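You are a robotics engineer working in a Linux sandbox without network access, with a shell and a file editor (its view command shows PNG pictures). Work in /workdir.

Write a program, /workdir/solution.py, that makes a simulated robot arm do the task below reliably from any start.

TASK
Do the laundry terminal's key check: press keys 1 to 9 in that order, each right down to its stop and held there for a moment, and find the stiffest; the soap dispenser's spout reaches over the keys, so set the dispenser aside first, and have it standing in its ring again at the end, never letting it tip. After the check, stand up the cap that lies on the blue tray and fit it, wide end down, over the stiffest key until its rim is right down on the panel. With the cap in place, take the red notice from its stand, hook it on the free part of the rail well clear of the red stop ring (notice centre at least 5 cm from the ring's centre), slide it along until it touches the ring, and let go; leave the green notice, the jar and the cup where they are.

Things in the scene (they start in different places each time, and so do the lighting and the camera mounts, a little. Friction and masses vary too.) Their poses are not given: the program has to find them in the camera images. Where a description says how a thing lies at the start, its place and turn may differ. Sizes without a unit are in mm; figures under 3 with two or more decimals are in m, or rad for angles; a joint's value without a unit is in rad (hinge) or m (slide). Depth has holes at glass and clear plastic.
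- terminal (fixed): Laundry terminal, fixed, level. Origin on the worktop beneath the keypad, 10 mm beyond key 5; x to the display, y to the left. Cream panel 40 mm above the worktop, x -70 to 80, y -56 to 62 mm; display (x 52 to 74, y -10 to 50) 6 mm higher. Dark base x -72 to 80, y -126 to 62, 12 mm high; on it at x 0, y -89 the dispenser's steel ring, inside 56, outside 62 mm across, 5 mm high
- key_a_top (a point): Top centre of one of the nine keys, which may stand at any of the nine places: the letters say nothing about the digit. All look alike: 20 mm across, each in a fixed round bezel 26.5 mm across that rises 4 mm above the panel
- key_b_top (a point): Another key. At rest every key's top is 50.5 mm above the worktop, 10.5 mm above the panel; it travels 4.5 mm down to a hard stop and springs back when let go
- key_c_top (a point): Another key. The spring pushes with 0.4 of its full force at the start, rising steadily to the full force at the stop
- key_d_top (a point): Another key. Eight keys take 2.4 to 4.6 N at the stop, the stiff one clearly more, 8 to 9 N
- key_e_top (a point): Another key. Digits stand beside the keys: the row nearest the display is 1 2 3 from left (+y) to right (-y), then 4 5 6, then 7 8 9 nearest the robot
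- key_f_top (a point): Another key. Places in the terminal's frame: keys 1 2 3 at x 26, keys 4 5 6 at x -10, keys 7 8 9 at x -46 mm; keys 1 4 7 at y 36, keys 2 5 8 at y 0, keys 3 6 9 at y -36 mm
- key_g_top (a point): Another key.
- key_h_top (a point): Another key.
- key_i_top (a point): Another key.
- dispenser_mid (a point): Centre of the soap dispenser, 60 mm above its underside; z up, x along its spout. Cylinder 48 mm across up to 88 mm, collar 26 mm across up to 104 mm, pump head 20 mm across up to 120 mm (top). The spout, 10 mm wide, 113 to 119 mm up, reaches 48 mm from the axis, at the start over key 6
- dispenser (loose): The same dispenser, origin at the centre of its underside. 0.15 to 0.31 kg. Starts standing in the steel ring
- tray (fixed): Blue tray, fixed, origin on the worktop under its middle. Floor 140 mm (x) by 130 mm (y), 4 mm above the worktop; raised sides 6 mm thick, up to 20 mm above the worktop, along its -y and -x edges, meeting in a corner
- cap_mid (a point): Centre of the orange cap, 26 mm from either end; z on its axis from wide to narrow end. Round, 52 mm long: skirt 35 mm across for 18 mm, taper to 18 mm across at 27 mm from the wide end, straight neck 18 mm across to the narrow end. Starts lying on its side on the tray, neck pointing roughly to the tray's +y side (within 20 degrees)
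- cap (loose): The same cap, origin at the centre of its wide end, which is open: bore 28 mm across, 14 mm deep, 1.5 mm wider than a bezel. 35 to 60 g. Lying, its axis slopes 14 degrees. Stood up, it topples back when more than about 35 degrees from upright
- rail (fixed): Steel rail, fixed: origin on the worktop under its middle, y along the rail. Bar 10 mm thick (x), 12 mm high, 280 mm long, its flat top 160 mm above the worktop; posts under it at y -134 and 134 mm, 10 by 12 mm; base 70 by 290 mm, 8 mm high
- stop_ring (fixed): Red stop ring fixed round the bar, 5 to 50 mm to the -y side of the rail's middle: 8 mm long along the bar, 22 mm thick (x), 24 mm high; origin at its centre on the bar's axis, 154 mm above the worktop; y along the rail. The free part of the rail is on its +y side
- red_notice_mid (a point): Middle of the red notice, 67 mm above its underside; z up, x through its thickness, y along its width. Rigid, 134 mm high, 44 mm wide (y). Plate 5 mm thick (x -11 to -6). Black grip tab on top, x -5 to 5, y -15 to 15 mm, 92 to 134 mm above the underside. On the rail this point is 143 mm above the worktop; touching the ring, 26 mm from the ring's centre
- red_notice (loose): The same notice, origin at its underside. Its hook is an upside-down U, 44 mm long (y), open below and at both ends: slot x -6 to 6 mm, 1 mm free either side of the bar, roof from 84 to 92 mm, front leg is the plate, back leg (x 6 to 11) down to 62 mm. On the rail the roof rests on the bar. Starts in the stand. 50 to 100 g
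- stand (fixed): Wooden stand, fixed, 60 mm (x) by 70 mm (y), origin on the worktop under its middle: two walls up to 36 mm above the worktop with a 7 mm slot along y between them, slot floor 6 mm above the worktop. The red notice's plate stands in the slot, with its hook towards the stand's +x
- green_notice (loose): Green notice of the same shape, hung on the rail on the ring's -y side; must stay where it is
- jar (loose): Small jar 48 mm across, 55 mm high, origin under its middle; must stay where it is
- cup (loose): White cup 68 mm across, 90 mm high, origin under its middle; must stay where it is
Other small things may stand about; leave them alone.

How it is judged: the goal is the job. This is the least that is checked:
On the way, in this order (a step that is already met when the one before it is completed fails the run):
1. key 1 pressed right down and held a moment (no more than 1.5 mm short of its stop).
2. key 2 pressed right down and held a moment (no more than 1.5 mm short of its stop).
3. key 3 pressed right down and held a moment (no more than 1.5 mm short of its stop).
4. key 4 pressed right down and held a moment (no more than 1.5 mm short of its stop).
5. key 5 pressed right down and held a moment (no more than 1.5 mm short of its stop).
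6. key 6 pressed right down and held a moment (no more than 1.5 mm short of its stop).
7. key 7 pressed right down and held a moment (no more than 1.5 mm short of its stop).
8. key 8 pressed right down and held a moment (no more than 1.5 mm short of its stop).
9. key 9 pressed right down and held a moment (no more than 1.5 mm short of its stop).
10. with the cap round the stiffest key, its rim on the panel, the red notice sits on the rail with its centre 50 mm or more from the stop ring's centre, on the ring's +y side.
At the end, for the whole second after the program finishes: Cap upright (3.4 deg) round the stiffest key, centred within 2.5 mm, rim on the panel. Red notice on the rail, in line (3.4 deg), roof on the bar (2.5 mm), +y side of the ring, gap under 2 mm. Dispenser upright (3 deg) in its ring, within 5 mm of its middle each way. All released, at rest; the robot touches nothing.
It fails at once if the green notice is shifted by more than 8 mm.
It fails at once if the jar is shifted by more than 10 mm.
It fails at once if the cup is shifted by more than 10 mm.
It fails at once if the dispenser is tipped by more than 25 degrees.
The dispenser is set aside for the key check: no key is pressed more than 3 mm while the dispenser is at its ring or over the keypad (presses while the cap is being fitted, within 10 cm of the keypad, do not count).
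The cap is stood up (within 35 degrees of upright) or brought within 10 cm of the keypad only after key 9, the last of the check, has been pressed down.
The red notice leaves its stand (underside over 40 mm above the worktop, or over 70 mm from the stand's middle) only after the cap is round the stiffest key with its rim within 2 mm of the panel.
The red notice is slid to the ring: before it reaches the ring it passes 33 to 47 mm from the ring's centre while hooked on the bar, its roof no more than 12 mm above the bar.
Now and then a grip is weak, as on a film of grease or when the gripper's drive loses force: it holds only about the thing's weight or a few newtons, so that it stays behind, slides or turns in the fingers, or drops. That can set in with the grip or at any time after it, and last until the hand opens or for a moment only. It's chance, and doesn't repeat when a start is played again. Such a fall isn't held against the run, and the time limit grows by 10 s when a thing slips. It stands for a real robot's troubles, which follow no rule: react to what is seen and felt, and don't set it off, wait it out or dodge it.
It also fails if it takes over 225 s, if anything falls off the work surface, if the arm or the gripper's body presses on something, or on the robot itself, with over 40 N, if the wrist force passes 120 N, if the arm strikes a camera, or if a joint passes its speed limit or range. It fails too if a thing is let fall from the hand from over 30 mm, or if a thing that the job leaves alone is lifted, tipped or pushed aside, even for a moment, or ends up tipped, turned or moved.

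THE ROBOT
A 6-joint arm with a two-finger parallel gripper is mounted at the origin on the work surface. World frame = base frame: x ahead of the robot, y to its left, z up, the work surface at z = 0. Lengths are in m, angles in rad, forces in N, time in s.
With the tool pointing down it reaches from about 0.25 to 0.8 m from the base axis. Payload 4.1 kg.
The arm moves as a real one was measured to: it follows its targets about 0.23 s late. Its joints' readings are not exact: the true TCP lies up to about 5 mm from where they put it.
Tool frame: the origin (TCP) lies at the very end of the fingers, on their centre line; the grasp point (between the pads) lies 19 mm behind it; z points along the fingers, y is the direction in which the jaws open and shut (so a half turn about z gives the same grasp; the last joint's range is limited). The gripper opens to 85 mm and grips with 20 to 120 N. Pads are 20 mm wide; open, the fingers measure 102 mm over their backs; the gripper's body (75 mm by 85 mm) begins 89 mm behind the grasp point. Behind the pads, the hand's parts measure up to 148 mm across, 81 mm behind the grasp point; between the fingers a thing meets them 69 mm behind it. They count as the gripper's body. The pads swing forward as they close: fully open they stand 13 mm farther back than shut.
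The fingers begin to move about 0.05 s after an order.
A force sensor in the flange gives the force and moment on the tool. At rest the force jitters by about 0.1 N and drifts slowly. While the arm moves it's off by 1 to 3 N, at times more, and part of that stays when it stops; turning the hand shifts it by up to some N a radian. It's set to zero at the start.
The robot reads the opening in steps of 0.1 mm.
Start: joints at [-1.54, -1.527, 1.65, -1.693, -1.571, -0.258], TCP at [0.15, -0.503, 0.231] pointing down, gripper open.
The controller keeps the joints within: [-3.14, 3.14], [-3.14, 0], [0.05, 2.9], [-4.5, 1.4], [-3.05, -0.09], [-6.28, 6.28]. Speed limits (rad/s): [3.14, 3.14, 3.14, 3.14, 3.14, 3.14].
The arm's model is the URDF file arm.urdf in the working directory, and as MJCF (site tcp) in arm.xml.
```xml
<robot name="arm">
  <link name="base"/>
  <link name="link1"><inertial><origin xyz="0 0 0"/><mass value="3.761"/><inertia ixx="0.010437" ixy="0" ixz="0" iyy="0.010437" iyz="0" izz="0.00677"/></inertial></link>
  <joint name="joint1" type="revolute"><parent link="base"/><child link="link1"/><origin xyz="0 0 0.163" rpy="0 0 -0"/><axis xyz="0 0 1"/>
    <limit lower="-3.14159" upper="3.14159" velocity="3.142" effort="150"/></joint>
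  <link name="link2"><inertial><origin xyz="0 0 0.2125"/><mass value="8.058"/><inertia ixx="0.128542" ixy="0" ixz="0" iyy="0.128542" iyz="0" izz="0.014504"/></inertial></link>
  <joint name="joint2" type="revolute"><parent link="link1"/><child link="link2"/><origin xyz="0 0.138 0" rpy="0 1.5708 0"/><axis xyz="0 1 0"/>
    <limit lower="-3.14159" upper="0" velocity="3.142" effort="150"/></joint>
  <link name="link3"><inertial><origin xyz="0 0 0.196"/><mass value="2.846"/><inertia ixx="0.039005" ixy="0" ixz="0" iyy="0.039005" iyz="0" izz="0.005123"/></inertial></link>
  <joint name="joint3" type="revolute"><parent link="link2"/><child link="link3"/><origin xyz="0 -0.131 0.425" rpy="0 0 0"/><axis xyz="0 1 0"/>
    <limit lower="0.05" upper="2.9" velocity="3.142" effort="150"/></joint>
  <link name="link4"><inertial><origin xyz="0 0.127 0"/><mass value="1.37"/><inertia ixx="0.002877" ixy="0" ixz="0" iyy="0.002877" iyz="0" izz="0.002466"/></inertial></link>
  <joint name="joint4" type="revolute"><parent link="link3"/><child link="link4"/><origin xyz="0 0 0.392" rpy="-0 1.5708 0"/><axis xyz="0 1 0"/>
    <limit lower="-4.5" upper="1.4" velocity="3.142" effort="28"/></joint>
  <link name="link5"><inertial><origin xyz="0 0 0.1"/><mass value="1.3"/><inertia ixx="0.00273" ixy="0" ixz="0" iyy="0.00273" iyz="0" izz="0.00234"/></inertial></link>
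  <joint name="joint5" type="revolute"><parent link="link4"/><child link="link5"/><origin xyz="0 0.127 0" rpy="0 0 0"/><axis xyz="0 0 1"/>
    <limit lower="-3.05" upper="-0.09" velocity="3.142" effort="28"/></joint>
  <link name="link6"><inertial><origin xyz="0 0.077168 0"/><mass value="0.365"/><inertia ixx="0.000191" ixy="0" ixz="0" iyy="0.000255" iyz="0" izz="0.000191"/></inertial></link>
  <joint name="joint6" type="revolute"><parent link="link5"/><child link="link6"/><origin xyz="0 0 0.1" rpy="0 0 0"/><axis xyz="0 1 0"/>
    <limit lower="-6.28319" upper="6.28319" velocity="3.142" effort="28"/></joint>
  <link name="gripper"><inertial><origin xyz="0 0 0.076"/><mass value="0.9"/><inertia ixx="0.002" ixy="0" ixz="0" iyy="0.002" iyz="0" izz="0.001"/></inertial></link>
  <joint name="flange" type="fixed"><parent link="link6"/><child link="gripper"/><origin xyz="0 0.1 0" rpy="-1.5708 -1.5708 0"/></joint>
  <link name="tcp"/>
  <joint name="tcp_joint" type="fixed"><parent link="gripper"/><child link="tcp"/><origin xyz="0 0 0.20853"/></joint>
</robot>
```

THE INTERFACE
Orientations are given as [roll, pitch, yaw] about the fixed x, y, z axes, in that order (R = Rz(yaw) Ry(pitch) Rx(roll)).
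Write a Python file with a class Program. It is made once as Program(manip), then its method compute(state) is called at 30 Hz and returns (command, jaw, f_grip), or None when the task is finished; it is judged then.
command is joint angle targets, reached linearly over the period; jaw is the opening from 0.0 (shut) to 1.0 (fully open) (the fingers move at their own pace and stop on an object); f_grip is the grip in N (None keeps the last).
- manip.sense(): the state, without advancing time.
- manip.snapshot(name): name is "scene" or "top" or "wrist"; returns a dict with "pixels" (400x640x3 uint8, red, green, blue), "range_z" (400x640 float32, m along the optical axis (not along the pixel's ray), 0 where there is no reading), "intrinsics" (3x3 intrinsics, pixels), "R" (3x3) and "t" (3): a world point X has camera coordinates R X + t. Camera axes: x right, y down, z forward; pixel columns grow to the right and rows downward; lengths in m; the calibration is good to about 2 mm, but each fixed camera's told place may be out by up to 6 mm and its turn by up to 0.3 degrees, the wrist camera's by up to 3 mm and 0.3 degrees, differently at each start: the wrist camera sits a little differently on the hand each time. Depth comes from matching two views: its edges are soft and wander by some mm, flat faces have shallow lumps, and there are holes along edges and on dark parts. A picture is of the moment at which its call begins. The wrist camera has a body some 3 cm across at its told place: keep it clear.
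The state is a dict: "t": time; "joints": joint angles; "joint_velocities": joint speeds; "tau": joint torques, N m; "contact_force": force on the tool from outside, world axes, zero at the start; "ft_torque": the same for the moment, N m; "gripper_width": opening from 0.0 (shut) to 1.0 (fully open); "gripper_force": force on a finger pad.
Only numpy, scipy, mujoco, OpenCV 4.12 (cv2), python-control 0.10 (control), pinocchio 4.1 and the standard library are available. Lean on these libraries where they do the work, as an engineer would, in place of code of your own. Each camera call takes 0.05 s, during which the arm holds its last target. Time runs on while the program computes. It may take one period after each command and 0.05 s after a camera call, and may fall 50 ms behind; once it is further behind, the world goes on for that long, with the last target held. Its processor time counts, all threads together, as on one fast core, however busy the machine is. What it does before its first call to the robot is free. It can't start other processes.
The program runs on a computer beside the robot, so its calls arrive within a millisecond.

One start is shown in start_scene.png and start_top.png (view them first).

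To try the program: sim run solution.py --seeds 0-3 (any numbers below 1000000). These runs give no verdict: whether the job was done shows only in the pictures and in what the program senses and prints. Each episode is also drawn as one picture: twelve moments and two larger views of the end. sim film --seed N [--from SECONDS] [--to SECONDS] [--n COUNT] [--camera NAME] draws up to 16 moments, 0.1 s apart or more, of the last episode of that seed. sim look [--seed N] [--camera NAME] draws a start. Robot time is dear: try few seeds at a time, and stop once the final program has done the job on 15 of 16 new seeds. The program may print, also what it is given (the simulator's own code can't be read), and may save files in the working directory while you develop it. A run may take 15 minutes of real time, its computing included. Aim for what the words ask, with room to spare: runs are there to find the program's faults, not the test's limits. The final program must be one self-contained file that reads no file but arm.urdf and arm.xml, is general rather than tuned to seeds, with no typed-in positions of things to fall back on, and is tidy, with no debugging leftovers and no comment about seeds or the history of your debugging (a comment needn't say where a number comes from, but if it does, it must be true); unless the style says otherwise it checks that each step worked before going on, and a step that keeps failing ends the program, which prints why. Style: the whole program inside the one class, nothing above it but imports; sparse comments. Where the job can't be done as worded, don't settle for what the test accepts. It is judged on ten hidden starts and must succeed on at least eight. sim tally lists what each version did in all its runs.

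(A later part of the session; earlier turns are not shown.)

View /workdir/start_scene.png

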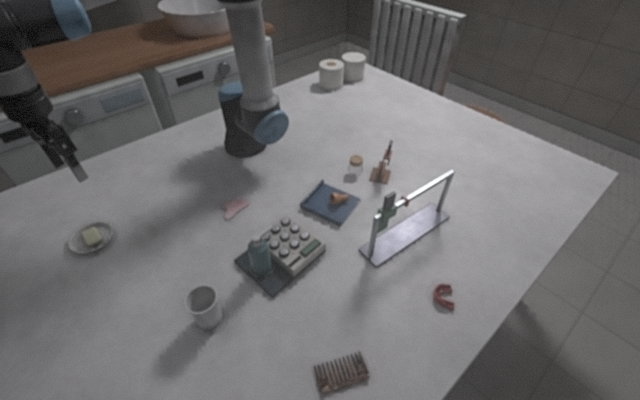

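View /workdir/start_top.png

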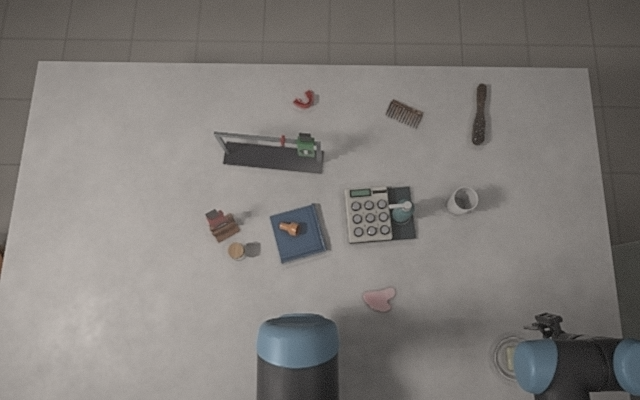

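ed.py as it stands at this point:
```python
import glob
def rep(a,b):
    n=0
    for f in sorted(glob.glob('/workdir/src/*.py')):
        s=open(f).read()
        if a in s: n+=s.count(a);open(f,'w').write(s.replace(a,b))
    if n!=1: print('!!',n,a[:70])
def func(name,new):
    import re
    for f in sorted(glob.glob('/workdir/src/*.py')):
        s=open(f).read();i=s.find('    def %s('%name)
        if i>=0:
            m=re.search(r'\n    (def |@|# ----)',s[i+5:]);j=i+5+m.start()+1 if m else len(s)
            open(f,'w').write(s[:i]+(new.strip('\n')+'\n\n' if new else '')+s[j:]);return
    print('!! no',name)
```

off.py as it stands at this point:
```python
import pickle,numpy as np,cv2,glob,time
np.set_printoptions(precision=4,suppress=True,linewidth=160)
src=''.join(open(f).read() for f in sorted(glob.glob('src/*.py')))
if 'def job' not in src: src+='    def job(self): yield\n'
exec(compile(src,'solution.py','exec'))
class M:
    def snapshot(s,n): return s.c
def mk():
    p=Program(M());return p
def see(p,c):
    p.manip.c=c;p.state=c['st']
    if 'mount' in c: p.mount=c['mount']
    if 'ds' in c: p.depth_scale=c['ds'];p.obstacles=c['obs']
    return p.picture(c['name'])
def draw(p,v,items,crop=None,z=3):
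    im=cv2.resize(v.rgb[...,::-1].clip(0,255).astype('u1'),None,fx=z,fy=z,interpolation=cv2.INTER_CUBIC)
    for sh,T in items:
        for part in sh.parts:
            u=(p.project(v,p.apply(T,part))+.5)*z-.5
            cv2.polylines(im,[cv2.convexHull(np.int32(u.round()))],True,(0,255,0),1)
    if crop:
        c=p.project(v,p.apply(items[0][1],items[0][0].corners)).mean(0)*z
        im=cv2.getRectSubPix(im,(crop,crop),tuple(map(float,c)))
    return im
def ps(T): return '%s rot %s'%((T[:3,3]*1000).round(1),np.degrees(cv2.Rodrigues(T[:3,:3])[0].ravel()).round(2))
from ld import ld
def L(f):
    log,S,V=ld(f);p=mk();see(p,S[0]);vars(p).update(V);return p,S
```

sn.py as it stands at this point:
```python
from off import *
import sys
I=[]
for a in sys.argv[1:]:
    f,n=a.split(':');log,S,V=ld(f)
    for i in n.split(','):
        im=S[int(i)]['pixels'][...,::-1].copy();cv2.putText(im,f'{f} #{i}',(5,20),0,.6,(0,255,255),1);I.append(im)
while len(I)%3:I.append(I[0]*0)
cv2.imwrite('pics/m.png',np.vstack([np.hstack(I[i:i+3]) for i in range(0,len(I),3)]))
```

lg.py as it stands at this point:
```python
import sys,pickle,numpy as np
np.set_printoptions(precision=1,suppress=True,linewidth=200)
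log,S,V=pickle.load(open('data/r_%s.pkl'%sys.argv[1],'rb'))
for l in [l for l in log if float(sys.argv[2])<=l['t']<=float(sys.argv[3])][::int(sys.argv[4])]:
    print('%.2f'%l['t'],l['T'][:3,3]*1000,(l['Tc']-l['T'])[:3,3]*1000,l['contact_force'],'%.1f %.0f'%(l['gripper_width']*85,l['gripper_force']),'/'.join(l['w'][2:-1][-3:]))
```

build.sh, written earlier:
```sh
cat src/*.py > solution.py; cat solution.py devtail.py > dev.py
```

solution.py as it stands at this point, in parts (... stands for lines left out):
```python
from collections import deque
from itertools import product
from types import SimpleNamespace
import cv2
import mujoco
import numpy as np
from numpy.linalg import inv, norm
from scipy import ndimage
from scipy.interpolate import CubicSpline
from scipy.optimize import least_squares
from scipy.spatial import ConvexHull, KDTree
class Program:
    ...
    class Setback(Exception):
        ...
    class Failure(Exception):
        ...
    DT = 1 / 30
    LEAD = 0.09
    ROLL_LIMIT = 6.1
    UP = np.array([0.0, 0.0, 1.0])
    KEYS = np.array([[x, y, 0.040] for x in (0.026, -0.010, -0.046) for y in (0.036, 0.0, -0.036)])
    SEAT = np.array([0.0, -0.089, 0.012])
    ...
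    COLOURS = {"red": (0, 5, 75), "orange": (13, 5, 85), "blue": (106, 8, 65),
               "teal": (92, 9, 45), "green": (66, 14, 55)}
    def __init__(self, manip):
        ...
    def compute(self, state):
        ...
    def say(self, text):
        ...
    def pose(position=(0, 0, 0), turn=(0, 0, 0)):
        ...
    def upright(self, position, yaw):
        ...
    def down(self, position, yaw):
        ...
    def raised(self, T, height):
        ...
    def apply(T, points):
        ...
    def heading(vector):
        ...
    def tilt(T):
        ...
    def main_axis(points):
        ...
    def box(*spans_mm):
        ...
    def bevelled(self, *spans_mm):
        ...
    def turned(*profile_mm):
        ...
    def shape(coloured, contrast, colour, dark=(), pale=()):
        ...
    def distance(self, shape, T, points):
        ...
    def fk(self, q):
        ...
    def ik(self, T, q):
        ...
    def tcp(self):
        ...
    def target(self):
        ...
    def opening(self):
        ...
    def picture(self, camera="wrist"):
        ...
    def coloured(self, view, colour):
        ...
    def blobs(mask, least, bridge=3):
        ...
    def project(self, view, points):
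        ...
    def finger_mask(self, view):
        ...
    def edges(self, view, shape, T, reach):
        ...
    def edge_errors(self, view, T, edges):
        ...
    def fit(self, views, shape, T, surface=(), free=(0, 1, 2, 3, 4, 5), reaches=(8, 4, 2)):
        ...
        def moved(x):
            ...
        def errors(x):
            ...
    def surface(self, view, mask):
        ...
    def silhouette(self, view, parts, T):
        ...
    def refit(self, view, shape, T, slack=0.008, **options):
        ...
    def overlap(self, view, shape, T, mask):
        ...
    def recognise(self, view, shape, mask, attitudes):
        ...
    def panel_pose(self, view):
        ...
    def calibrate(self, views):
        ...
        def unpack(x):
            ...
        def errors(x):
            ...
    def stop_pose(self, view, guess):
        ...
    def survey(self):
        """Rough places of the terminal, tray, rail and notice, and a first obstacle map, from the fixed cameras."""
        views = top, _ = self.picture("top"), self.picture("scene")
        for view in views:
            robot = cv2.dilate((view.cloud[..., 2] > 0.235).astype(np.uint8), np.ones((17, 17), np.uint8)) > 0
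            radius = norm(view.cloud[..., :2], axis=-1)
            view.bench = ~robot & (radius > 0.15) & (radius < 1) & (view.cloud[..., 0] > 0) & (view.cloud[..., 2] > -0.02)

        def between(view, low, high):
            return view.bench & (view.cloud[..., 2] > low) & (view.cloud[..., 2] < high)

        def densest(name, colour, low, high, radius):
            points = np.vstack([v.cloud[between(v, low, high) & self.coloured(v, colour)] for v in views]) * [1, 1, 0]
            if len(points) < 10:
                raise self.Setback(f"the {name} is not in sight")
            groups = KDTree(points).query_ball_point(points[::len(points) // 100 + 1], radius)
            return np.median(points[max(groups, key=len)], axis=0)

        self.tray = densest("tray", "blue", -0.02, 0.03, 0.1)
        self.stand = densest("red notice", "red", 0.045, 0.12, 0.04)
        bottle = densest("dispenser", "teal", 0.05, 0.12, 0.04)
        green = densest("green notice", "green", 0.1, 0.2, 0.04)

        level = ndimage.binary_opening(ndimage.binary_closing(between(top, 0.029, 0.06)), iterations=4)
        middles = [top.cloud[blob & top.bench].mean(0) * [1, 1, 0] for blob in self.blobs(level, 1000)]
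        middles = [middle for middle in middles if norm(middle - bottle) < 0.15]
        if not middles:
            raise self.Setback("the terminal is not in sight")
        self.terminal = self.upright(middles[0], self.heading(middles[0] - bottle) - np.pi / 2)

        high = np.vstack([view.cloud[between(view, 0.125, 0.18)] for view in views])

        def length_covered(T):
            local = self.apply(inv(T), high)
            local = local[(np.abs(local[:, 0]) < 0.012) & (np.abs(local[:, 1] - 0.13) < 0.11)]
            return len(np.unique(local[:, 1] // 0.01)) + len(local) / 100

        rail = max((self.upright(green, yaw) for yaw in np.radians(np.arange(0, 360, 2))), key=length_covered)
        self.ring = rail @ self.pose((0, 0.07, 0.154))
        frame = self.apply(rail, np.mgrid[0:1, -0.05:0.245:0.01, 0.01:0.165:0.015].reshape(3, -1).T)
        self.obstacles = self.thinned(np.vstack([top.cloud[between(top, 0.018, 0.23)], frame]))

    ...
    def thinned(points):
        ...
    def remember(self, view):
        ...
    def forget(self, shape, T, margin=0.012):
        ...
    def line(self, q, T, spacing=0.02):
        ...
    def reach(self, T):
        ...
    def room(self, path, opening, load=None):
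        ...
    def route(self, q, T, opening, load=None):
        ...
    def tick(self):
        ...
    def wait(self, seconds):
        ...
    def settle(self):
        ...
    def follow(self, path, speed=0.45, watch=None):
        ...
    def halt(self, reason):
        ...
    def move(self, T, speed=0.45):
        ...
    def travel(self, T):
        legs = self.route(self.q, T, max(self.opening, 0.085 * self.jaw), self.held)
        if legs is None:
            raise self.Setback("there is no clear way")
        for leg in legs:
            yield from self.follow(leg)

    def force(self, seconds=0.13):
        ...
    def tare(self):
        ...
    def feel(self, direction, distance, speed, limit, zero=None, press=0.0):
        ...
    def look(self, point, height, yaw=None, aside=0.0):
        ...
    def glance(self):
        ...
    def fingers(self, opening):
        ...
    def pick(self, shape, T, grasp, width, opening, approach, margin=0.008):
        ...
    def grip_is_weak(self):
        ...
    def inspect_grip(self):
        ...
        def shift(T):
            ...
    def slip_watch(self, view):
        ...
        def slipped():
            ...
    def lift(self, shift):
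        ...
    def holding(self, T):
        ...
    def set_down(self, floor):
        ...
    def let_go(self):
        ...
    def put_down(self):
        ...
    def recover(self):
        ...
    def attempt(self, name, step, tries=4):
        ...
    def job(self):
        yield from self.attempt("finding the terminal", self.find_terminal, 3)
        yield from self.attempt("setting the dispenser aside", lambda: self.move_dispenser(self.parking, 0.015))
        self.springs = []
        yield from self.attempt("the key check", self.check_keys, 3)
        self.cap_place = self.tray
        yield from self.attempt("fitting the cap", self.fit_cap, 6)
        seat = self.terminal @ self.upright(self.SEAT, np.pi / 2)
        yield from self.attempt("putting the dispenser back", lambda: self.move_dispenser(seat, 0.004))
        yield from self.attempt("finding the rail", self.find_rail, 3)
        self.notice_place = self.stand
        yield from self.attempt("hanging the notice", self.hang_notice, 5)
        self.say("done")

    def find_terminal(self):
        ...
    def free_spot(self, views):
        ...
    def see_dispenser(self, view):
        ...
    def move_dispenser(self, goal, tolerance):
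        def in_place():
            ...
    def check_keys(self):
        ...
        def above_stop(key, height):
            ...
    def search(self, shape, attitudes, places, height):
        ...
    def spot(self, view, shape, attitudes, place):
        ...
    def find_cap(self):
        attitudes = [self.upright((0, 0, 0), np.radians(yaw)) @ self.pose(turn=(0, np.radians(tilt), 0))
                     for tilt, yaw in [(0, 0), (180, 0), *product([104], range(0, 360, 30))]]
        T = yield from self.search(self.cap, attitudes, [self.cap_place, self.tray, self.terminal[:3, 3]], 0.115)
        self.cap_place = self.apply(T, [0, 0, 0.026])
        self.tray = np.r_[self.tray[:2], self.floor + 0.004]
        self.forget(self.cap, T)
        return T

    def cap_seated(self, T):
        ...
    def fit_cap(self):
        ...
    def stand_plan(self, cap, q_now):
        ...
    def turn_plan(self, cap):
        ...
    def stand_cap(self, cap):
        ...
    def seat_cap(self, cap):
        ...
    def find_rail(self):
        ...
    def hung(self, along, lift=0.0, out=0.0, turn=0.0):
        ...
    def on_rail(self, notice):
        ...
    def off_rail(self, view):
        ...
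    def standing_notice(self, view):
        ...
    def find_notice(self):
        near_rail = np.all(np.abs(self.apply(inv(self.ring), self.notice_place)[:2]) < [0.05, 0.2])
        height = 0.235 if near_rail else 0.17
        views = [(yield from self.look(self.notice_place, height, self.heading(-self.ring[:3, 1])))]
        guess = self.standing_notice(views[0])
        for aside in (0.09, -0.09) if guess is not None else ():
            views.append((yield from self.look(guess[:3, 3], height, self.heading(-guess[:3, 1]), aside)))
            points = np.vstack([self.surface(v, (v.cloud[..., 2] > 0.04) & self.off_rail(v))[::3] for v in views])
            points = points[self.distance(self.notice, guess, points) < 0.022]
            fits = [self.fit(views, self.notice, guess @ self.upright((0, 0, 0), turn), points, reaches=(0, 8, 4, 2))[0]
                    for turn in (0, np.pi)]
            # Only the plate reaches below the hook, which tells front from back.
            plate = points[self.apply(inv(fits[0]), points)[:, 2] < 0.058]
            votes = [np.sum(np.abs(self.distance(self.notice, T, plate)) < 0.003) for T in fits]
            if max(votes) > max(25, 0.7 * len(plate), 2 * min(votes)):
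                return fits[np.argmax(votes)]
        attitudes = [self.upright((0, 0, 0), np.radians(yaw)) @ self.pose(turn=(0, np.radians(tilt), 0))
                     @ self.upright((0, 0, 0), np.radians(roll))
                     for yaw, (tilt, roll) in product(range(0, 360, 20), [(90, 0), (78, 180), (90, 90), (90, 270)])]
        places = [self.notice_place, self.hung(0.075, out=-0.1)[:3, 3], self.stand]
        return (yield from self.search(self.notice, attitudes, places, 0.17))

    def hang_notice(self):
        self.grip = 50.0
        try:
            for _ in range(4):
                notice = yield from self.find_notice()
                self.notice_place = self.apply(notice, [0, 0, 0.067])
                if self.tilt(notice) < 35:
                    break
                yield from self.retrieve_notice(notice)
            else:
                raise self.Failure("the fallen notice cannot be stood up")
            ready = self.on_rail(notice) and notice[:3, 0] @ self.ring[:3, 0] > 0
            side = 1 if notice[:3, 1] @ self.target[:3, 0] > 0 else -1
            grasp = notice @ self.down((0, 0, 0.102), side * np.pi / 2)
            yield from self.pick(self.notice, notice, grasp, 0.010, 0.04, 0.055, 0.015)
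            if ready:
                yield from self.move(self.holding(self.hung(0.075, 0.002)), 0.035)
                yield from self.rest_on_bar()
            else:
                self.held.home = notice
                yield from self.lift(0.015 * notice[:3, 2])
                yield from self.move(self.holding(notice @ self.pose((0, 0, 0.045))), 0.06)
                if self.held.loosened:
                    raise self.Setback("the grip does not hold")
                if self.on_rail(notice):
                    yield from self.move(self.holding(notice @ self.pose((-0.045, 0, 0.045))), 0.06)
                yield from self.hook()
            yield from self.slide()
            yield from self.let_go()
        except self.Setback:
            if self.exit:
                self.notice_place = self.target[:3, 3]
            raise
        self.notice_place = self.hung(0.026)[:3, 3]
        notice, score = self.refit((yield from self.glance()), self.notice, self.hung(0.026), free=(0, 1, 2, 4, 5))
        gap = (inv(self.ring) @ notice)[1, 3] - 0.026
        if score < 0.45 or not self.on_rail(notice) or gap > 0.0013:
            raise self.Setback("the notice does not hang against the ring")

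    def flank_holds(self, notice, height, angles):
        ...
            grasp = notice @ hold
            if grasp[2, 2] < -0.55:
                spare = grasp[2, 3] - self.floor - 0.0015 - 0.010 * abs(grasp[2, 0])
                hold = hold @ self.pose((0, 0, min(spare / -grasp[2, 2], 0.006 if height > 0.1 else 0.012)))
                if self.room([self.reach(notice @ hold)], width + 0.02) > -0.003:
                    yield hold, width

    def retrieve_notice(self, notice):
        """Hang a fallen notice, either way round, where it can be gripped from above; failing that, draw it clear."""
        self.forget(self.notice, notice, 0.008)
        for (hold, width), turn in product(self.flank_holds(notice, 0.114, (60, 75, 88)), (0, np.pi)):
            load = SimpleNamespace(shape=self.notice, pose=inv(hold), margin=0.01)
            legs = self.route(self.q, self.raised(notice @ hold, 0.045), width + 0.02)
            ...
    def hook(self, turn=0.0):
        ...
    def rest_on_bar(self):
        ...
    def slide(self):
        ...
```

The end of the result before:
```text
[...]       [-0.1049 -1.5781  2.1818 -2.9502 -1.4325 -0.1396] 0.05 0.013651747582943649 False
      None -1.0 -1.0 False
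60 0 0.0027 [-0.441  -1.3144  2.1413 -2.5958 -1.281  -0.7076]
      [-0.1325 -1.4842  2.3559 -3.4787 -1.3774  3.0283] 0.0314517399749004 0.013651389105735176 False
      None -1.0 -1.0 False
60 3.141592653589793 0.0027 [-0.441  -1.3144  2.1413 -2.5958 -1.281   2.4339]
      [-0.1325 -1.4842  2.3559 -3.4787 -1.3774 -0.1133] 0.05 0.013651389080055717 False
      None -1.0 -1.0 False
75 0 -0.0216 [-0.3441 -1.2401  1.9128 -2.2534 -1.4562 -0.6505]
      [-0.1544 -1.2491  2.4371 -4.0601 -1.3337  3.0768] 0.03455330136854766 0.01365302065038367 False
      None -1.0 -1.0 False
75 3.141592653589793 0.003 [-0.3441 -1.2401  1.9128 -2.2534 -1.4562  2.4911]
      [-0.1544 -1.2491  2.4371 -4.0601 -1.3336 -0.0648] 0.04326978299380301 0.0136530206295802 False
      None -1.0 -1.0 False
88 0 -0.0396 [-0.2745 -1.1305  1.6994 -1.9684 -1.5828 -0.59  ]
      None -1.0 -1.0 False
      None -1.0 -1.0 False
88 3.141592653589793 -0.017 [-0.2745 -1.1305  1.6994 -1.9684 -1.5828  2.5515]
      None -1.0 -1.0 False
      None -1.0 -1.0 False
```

```bash
cd /workdir; python - <<'E'
from ed import *
func('retrieve_notice','''
    def retrieval_plan(self, notice):
        """A grip, a pull out from under the rail and, if the notice can be hung with that grip, which way round."""
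        fallback = None
        for height, angles in ((0.114, (50, 65, 80)), (0.077, (90, 115)), (0.045, (90, 115)), (0.015, (90, 115, 135))):
            for hold, width in self.flank_holds(notice, height, angles):
                lifted = self.raised(notice @ hold, 0.04)
                away = np.sign((inv(self.ring) @ lifted)[0, 3]) * self.ring[:3, 0]
                load = SimpleNamespace(shape=self.notice, pose=inv(hold), margin=0.006)
                legs = self.route(self.q, lifted, width + 0.02)
                for pull in (0, 0.08, 0.04) if legs else ():
                    path = self.line(legs[-1][-1], self.pose(pull * away) @ lifted)
                    if self.room(path, width, load) <= 0:
                        continue
                    plan = SimpleNamespace(grasp=notice @ hold, width=width, pull=pull * away, turn=None)
                    for turn in (0, np.pi) if height > 0.1 else ():
                        if self.route(path[-1], self.hung(0.075, 0.032, -0.04, turn) @ hold, width, load):
                            plan.turn = turn
                            return plan
                    if pull and not fallback:
                        fallback = plan
            if fallback:
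                return fallback
        raise self.Setback("the fallen notice is out of reach")

    def retrieve_notice(self, notice):
        """Hang a fallen notice, either way round, where it can be gripped from above; failing that, draw it clear."""
        self.forget(self.notice, notice, 0.009)
        plan = self.retrieval_plan(notice)
        yield from self.pick(self.notice, notice, plan.grasp, plan.width, plan.width + 0.02, 0.04, 0.004)
        yield from self.lift(0.04 * self.UP)
        yield from self.move(self.pose(plan.pull) @ self.target, 0.12)
        if plan.turn is None:
            self.notice_place = self.notice_place + plan.pull
            yield from self.put_down()
        else:
            yield from self.hook(plan.turn)
            self.notice_place = self.hung(0.075)[:3, 3]
            self.obstacles = np.vstack([self.obstacles, self.apply(self.hung(0.075), self.notice.corners)])
            self.exit.height = 0.07
        yield from self.let_go()
''')
func('search','''
    def search(self, shape, attitudes, last_place, height):
        """Look where the thing last was, then wherever the fixed cameras see its colour, until it is recognised."""
        places = [last_place]
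        for place in places:
            z = height if place is last_place else 0.27
            for _ in range(3):
                view = yield from self.look(place, z)
                T = self.spot(view, shape, attitudes, place)
                if T is None:
                    break
                middle = self.apply(T, shape.corners.mean(0))
                if z == height and norm((middle - place)[:2]) < 0.07:
                    return T
                place, z = middle, height
            if len(places) == 1:
                places += self.sightings(shape.colour, last_place) + [last_place.copy()]
        raise self.Setback("it is nowhere to be seen")

    def sightings(self, colour, near):
        places = []
        for view in (self.picture("top"), self.picture("scene")):
            for blob in self.blobs(self.coloured(view, colour) & (np.abs(view.cloud[..., 2] - 0.04) < 0.06), 25):
                place = np.median(view.cloud[blob], axis=0)
                if norm((place - near)[:2]) < 0.45 and all(norm(place - other) > 0.06 for other in places):
                    places.append(place)
        return sorted(places, key=lambda place: norm((place - near)[:2]))[:3]
''')
rep("[self.cap_place, self.tray, self.terminal[:3, 3]]","self.cap_place")
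rep('''        places = [self.notice_place, self.hung(0.075, out=-0.1)[:3, 3], self.stand]
''','')
rep("attitudes, places, 0.17","attitudes, self.notice_place, 0.17")
rep("yield from self.follow(leg)","yield from self.follow(leg, 0.25 if self.held else 0.45)")
E
cat > t9.py <<'E'
from off import *
p,S=L('646203');v=see(p,S[14]);p.remember(v);p.q=p.state['joints'];p.floor=v.floor
att=[p.upright((0, 0, 0), np.radians(yaw)) @ p.pose(turn=(0, np.radians(tilt), 0))@ p.upright((0, 0, 0), np.radians(roll)) for yaw, (tilt, roll) in product(range(0, 360, 20), [(90, 0), (78, 180), (90, 90), (90, 270)])]
N=p.spot(v,p.notice,att,v.tcp[:3,3]);p.forget(p.notice,N,.009)
def tr(N):
    t=time.time()
    try: r=p.retrieval_plan(N);return '%s/%.2f(%.1fs)'%(None if r.turn is None else round(r.turn),norm(r.pull),time.time()-t)
    except p.Setback: return 'X(%.1fs)'%(time.time()-t)
print(tr(N));p.obstacles=p.obstacles[norm(p.obstacles[:,:2]-[.51,.036],axis=1)>.045];print(tr(N))
for x,y in ((-.06,.07),(0,.07),(.06,.07),(-.12,.22)):
  for tilt,roll in ((90,180),(78,0)):
    print(x,y,roll,[tr(p.upright([*p.apply(p.ring,[x,y,0])[:2],.017],np.radians(a))@p.pose(turn=(0,np.radians(tilt),0))@p.upright((0,0,-.067),np.radians(roll))) for a in range(0,360,60)])
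E
OMP_NUM_THREADS=1 python t9.py
```

```text
X(0.6s)
X(0.6s)
-0.06 0.07 180 ['None/0.08(0.3s)', 'None/0.08(0.7s)', '3/0.00(0.4s)', '3/0.00(0.5s)', '3/0.00(0.5s)', 'None/0.08(2.4s)']
-0.06 0.07 0 ['None/0.08(0.6s)', 'None/0.08(0.4s)', '0/0.00(1.5s)', '0/0.00(0.4s)', '0/0.00(0.2s)', 'None/0.08(0.4s)']
0 0.07 180 ['3/0.04(1.3s)', 'X(0.1s)', 'X(0.1s)', '3/0.00(0.6s)', 'X(0.1s)', 'X(0.1s)']
0 0.07 0 ['0/0.00(1.6s)', 'X(0.1s)', 'X(0.1s)', '0/0.00(0.4s)', 'X(0.1s)', 'X(0.1s)']
0.06 0.07 180 ['3/0.00(0.2s)', '3/0.04(0.8s)', 'X(3.4s)', 'None/0.08(2.5s)', 'None/0.04(1.6s)', '3/0.04(0.9s)']
0.06 0.07 0 ['0/0.00(3.4s)', '0/0.00(0.9s)', 'None/0.04(0.6s)', 'None/0.08(0.3s)', 'None/0.08(0.8s)', 'X(2.2s)']
-0.12 0.22 180 ['None/0.04(0.4s)', '3/0.00(0.5s)', '3/0.00(2.0s)', '3/0.00(0.7s)', '3/0.00(0.6s)', '3/0.00(0.5s)']
-0.12 0.22 0 ['0/0.00(0.2s)', '0/0.00(0.2s)', '0/0.00(0.2s)', '0/0.00(0.2s)', '0/0.00(0.2s)', '0/0.00(0.2s)']
```

```bash
cd /workdir; python - <<'E'
from ed import *
rep('''        self.forget(self.notice, notice, 0.009)
''','''        for height in (0, 0.02, 0.04):
            self.forget(self.notice, self.raised(notice, height), 0.009)
''')
rep("0.01:0.165:0.015","0.07:0.165:0.015")
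E
sed -i 's/^def tr(N)/p.obstacles=p.obstacles[~((abs(p.apply(inv(p.ring),p.obstacles)[:,0])<.02)\&(p.obstacles[:,2]<.065))]\n[p.forget(p.notice,p.raised(N,h),.009) for h in (.02,.04)]\ndef tr(N)/' t9.py; OMP_NUM_THREADS=1 timeout 20 python -u t9.py | head -2
sh build.sh; (cat dev.py; echo "PLAN={54120:('note','hook/travel',32,.0014),646203:('note','hook/follow',3,.0026),473417:('note','hook/travel',42,-.0011),636429:('cap','seat_cap/travel',30,.0021)}"; cat inj.py) > devi.py;  time sim run devi.py --seeds 0,1,3,4 > out.txt; cat out.txt
```

```text
0/0.08(2.8s)
0/0.08(2.6s)
seed 0: ran (32.82 s, 0.47 s of it while the program computed)
  peaks (forces smoothed over 0.04 s; joint_speed as a share of its limit): {'wrist_N': 4.7, 'joint_speed': 0.65}
  printed:
    [  6.8 s] #5 mount [ 1.1 -2.5  0.3] r[-0.4  0.1  0. ] term [ 482.1 -189.4    0.9] r[  0.1   0.1 -12.8]
    [  8.5 s] #6 recog [604.2   2.2  23.3] tilt 103.8 hd -13 score 0.80
    [ 13.4 s] #7 grip d [ 0.1  0.8 -1.8] r[0. 0. 0.] w 14.1 f 40
    [ 17.3 s] #8 grip d [ 0.   0.1 -0.2] r[0. 0. 0.] w 14.1 f 40
    [ 19.3 s] #8 feel True 2.4 of 6.0
    [ 22.2 s] #9 recog [590.3 -49.2   2.5] tilt 0.7 hd 7 score 0.81
    [ 25.8 s] #10 grip d [-0.2  0.4 -0.2] r[0. 0. 0.] w 14.8 f 39
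    [ 26.8 s] #10 INJECT DROP
    [ 27.3 s] #10 fitting the cap: it slipped out of the fingers
    [ 28.9 s] #11 recog [499.9 -70.7  23.3] tilt 111.1 hd 73 score 0.68
    [ 30.0 s] #12 recog [499.5 -71.7  18.8] tilt 104.4 hd 75 score 0.82
    [ 30.0 s] #12 fitting the cap: there is no room to stand the cap up
    [ 30.4 s] #13 recog [499.8 -71.6  19.3] tilt 105.0 hd 76 score 0.80
    [ 30.4 s] #13 fitting the cap: there is no room to stand the cap up
    [ 30.8 s] #14 recog [499.7 -71.7  18.9] tilt 104.3 hd 76 score 0.83
    [ 30.8 s] #14 fitting the cap: there is no room to stand the cap up
    [ 31.1 s] #15 recog [499.3 -71.6  19.2] tilt 104.7 hd 75 score 0.81
    [ 31.1 s] #15 fitting the cap: there is no room to stand the cap up
    [ 31.5 s] #16 recog [499.2 -71.6  19.1] tilt 104.6 hd 75 score 0.81
    [ 31.5 s] #16 fitting the cap: there is no room to stand the cap up
    [ 31.5 s] #16 stopped: fitting the cap failed 6 times
    data/r_636429.pkl 17 snaps; wall 132 in snaps 20 compute 1.2
seed 1: ran (60.77 s, 5.28 s of it while the program computed)
  peaks (forces smoothed over 0.04 s; joint_speed as a share of its limit): {'wrist_N': 3.24, 'joint_speed': 0.66}
  printed:
    [  6.9 s] #5 mount [0.8 0.4 0.1] r[-0.1  0.   0. ] term [ 568.6 -180.8    0.3] r[ 0.1  0.  10.8]
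    [ 10.4 s] #6 ring [666.3  73.1 152.1] r[ 0.   0.  -1.5]
    [ 11.4 s] #7 ring [666.   73.1 152.3] r[ 0.   0.  -1.2]
    [ 14.2 s] #9 on_rail? [-136.8  276.5  -70.8] r[ 0.6  3.5 -4.7]
    [ 17.6 s] #10 grip d [0.8 0.6 0.7] r[0. 0. 0.] w 7.6 f 50
    [ 18.6 s] #10 on_rail? [-136.8  276.5  -70.8] r[ 0.6  3.5 -4.7]
    [ 19.6 s] #10 INJECT DROP
    [ 20.1 s] #10 hanging the notice: it slipped out of the fingers
    [ 22.7 s] #12 recog [592.  219.   22.3] tilt 89.8 hd -46 score 0.23
    [ 24.2 s] #15 recog [595.7 216.1  22.5] tilt 89.7 hd -47 score 0.47
    [ 25.5 s] #16 recog [593.3 218.3  22.4] tilt 89.9 hd -46 score 0.33
    [ 25.5 s] #16 recog [804.4 -19.2  12.9] tilt 98.9 hd 78 score 0.00
    [ 27.2 s] #17 recog [598.3 214.5  20.2] tilt 90.4 hd -48 score 0.53
    [ 28.8 s] #18 recog [593.4 216.9  22.5] tilt 90.1 hd -45 score 0.37
    [ 28.8 s] #18 recog [852.8  17.2  77.2] tilt 152.9 hd 154 score 0.06
    [ 30.9 s] #19 recog [810.7  87.7  -4.8] tilt 88.3 hd -71 score 0.07
    [ 30.9 s] #19 recog [659.6 150.7 -55.3] tilt 18.9 hd 29 score 0.07
    [ 32.3 s] #20 recog [597.9 212.3  22.6] tilt 89.9 hd -46 score 0.58
    [ 33.8 s] #21 recog [594.2 217.5  22.8] tilt 90.2 hd -46 score 0.34
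    [ 33.8 s] #21 recog [781.6 -33.7   5.2] tilt 100.3 hd 59 score 0.11
    [ 33.8 s] #21 hanging the notice: it is nowhere to be seen
    [ 36.2 s] #23 recog [593.2 217.8  22.6] tilt 90.0 hd -46 score 0.24
    [ 37.7 s] #26 recog [598.6 213.9  17.1] tilt 85.6 hd -47 score 0.58
    [ 39.0 s] #27 recog [592.4 219.   22.1] tilt 89.6 hd -46 score 0.34
    [ 39.0 s] #27 recog [797.9 -19.3  23.7] tilt 105.8 hd 72 score 0.00
    [ 40.8 s] #28 recog [597.3 212.6  22.1] tilt 89.8 hd -46 score 0.55
    [ 42.5 s] #29 recog [596.3 215.4  22.8] tilt 90.0 hd -46 score 0.39
    [ 42.5 s] #29 recog [857.5  -4.3  63.8] tilt 142.4 hd 134 score 0.13
    [ 44.6 s] #30 recog [789.2  67.9  -2.1] tilt 89.8 hd -51 score 0.06
    [ 44.6 s] #30 recog [621.6 136.9  -7.5] tilt 64.6 hd 31 score 0.04
    [ 46.1 s] #31 recog [598.1 214.   17.5] tilt 89.9 hd -47 score 0.55
    [ 47.5 s] #32 recog [592.4 219.9  22.5] tilt 89.9 hd -47 score 0.31
    [ 47.5 s] #32 recog [785.1 -21.  -26.3] tilt 61.2 hd 59 score 0.03
    [ 47.5 s] #32 hanging the notice: it is nowhere to be seen
    [ 49.8 s] #34 recog [591.6 220.3  16.3] tilt 85.4 hd -47 score 0.23
    [ 51.3 s] #37 recog [592.5 219.6  16.1] tilt 85.0 hd -46 score 0.38
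    [ 51.3 s] #37 recog [857.1 -26.   23.4] tilt 108.9 hd 117 score 0.13
    [ 52.5 s] #38 recog [598.1 213.7  17.1] tilt 85.7 hd -48 score 0.59
    [ 54.2 s] #39 recog [592.7 218.1  22.6] tilt 90.0 hd -46 score 0.35
    [ 54.2 s] #39 recog [820.  -24.5  45.7] tilt 123.6 hd 100 score 0.01
    [ 56.2 s] #40 recog [790.3  68.7  -2.6] tilt 89.1 hd -52 score 0.06
    [ 56.2 s] #40 recog [619.7 143.7 -36.7] tilt 49.6 hd 32 score 0.06
    [ 57.7 s] #41 recog [598.2 212.3  22.6] tilt 90.0 hd -46 score 0.58
    [ 59.1 s] #42 recog [588.5 222.6  22.1] tilt 89.4 hd -46 score 0.27
    [ 59.1 s] #42 recog [848.9  17.   78.5] tilt 153.7 hd 151 score 0.10
    [ 59.1 s] #42 hanging the notice: it is nowhere to be seen
    [ 59.1 s] #42 stopped: hanging the notice failed 4 times
    data/r_54120.pkl 43 snaps; wall 242 in snaps 46 compute 7.1
seed 3: ran (32.5 s, 1.37 s of it while the program computed)
  peaks (forces smoothed over 0.04 s; joint_speed as a share of its limit): {'wrist_N': 4.85, 'joint_speed': 0.66}
  printed:
    [  7.0 s] #5 mount [-0.6 -1.8  0.2] r[-0.3  0.1  0. ] term [ 576.6 -225.5    1.4] r[0.1 0.  1.4]
    [ 10.3 s] #6 ring [663.6  42.6 152. ] r[0.  0.  5.2]
    [ 11.2 s] #7 ring [663.8  41.1 152.1] r[0.  0.  5.2]
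    [ 14.2 s] #9 on_rail? [-247.6  252.4  -70.6] r[  0.    3.4 -11.5]
    [ 17.6 s] #10 grip d [0.1 0.8 0.2] r[0. 0. 0.] w 7.6 f 49
    [ 18.2 s] #10 on_rail? [-247.6  252.4  -70.6] r[  0.    3.4 -11.5]
    [ 20.5 s] #11 grip d [0.2 0.3 0.1] r[0. 0. 0.] w 7.6 f 49
    [ 20.6 s] #11 INJECT DROP
    [ 21.1 s] #11 hanging the notice: it slipped out of the fingers
    [ 23.7 s] #13 recog [666.9 -14.7   6.1] tilt 90.3 hd 157 score 0.24
    [ 23.7 s] #13 recog [834.7 -36.7  -6.7] tilt 84.0 hd 102 score 0.10
    [ 25.7 s] #16 recog [580.4  24.1  -3.6] tilt 74.8 hd -24 score 0.71
    [ 27.0 s] #17 recog [580.   24.5  -2.5] tilt 76.2 hd -24 score 0.65
    [ 27.0 s] #17 hanging the notice: the fallen notice is out of reach
    [ 28.9 s] #19 recog [579.6  24.7  -4.4] tilt 74.5 hd -25 score 0.79
    [ 28.9 s] #19 hanging the notice: the fallen notice is out of reach
    [ 30.8 s] #21 recog [579.6  24.6  -2.6] tilt 75.7 hd -24 score 0.73
    [ 30.8 s] #21 hanging the notice: the fallen notice is out of reach
    [ 30.8 s] #21 stopped: hanging the notice failed 4 times
    data/r_646203.pkl 22 snaps; wall 133 in snaps 27 compute 2.0
seed 4: ran (44.57 s, 2.28 s of it while the program computed)
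  peaks (forces smoothed over 0.04 s; joint_speed as a share of its limit): {'wrist_N': 6.1, 'joint_speed': 0.66}
  printed:
    [  6.7 s] #5 mount [-0.9 -1.6  0.2] r[-0.1  0.1  0. ] term [ 456.4 -271.8   -2.3] r[  0.2  -0.  -11.1]
    [ 10.2 s] #6 ring [678.   39.9 152.1] r[ 0.   0.  -6.4]
    [ 11.2 s] #7 ring [677.9  40.3 152.2] r[ 0.   0.  -6.2]
    [ 14.4 s] #9 on_rail? [-216.3  306.5  -70.8] r[-0.2  3.5 32.6]
    [ 17.9 s] #10 grip d [0.5 0.3 0.4] r[0. 0. 0.] w 7.6 f 50
    [ 18.5 s] #10 on_rail? [-216.3  306.5  -70.8] r[-0.2  3.5 32.6]
    [ 19.9 s] #10 INJECT DROP
    [ 20.4 s] #10 hanging the notice: it slipped out of the fingers
    [ 23.0 s] #12 recog [681.6 -25.9  17.9] tilt 87.7 hd 20 score 0.15
    [ 23.0 s] #12 recog [781.3 -37.4  10.1] tilt 97.1 hd 52 score 0.11
    [ 25.2 s] #15 recog [791.7  69.   -7.8] tilt 85.6 hd -53 score 0.08
    [ 25.2 s] #15 recog [771.1 -67.2 -11.3] tilt 73.5 hd 111 score 0.70
    [ 26.7 s] #16 recog [770.9 -67.5 -10.1] tilt 75.9 hd 111 score 0.69
    [ 30.4 s] #16 hanging the notice: the grip missed
    [ 33.0 s] #18 recog [770.8 -67.5  -8.5] tilt 76.2 hd 111 score 0.63
    [ 36.5 s] #18 hanging the notice: the grip missed
    [ 39.1 s] #20 recog [770.9 -67.3 -10. ] tilt 75.0 hd 110 score 0.63
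    [ 42.6 s] #20 hanging the notice: the grip missed
    [ 43.3 s] #20 stopped: hanging the notice failed 4 times
    data/r_473417.pkl 21 snaps; wall 176 in snaps 26 compute 3.3
seed 0 drawn, picture: /workdir/pics/film_22_0.png
seed 1 drawn, picture: /workdir/pics/film_22_1.png
seed 3 drawn, picture: /workdir/pics/film_22_3.png
seed 4 drawn, picture: /workdir/pics/film_22_4.png
4 run
Traceback (most recent call last):
  File "/workdir/t9.py", line 14, in <module>
    print(x,y,roll,[tr(p.upright([*p.apply(p.ring,[x,y,0])[:2],.017],np.radians(a))@p.pose(turn=(0,np.radians(tilt),0))@p.upright((0,0,-.067),np.radians(roll))) for a in range(0,360,60)])
    ~~~~~^^^^^^^^^^^^^^^^^^^^^^^^^^^^^^^^^^^^^^^^^^^^^^^^^^^^^^^^^^^^^^^^^^^^^^^^^^^^^^^^^^^^^^^^^^^^^^^^^^^^^^^^^^^^^^^^^^^^^^^^^^^^^^^^^^^^^^^^^^^^^^^^^^^^^^^^^^^^^^^^^^^^^^^^^^^^^^^^^^
BrokenPipeError: [Errno 32] Broken pipe

real	4m17.237s
user	0m0.083s
sys	0m0.023s
```

```bash
cd /workdir; python sn.py 636429:12 54120:16,17 646203:17 473417:16,20; python lg.py 473417 28.5 30.4 4
```

View /workdir/pics/m.png

```text
28.52 [767.  -56.2 171.4] [ -0.5   0.1 -48.4] [-0.4 -0.7  1. ] 64.0 0 pick/travel/follow
28.66 [767.3 -56.3 131.6] [ -0.9   0.3 -57.8] [-0.1 -1.6  3.2] 64.0 0 pick/travel/follow
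28.79 [766.9 -56.2  84. ] [ -0.4   0.1 -36.9] [ 1.2 -1.  -2.6] 64.0 0 pick/travel/follow
28.93 [766.3 -56.   53.3] [  0.2  -0.  -11.6] [ 0.7  0.6 -1.3] 64.0 0 pick/move/follow
29.06 [766.4 -56.1  43.1] [  0.   -0.  -13.8] [ 0.8 -1.   0.5] 64.0 0 pick/move/follow
29.19 [766.6 -56.1  31.9] [ -0.1   0.  -15.9] [-0.2 -0.4  0.8] 64.0 0 pick/move/follow
29.32 [766.5 -56.1  18.8] [ -0.1   0.  -15.1] [-0.5 -2.2  0.2] 64.0 0 pick/move/follow
29.46 [766.3 -56.    6.6] [ 0.1 -0.  -3.9] [ 0.7 -1.1 -0.6] 64.0 0 pick/settle/wait
29.59 [766.3 -56.1   3.2] [ 0.1 -0.  -0.5] [ 0.3 -1.  -0.3] 64.0 0 retrieve_notice/pick/settle
29.73 [766.4 -56.1   2.8] [ 0.   0.  -0.1] [ 0.4 -0.8 -0.3] 64.0 0 hang_notice/retrieve_notice/pick
29.86 [766.4 -56.1   2.7] [ 0. -0. -0.] [ 0.1 -0.9 -0.2] 56.2 0 hang_notice/retrieve_notice
29.99 [766.4 -56.1   2.7] [0. 0. 0.] [ 0.2 -0.9 -0.3] 49.8 0 hang_notice/retrieve_notice
30.12 [766.5 -56.1   2.7] [-0. -0. -0.] [ 0.1 -0.9 -0.6] 44.5 0 hang_notice/retrieve_notice
30.26 [766.6 -56.2   3. ] [-0.2  0.1 -0.4] [-0.7 -1.2  7.4] 39.3 37 hang_notice/retrieve_notice/pick
30.39 [766.7 -56.2   3.4] [-0.3  0.1 -0.7] [-0.9 -1.   5.3] 37.4 50 hang_notice/retrieve_notice/pick
```

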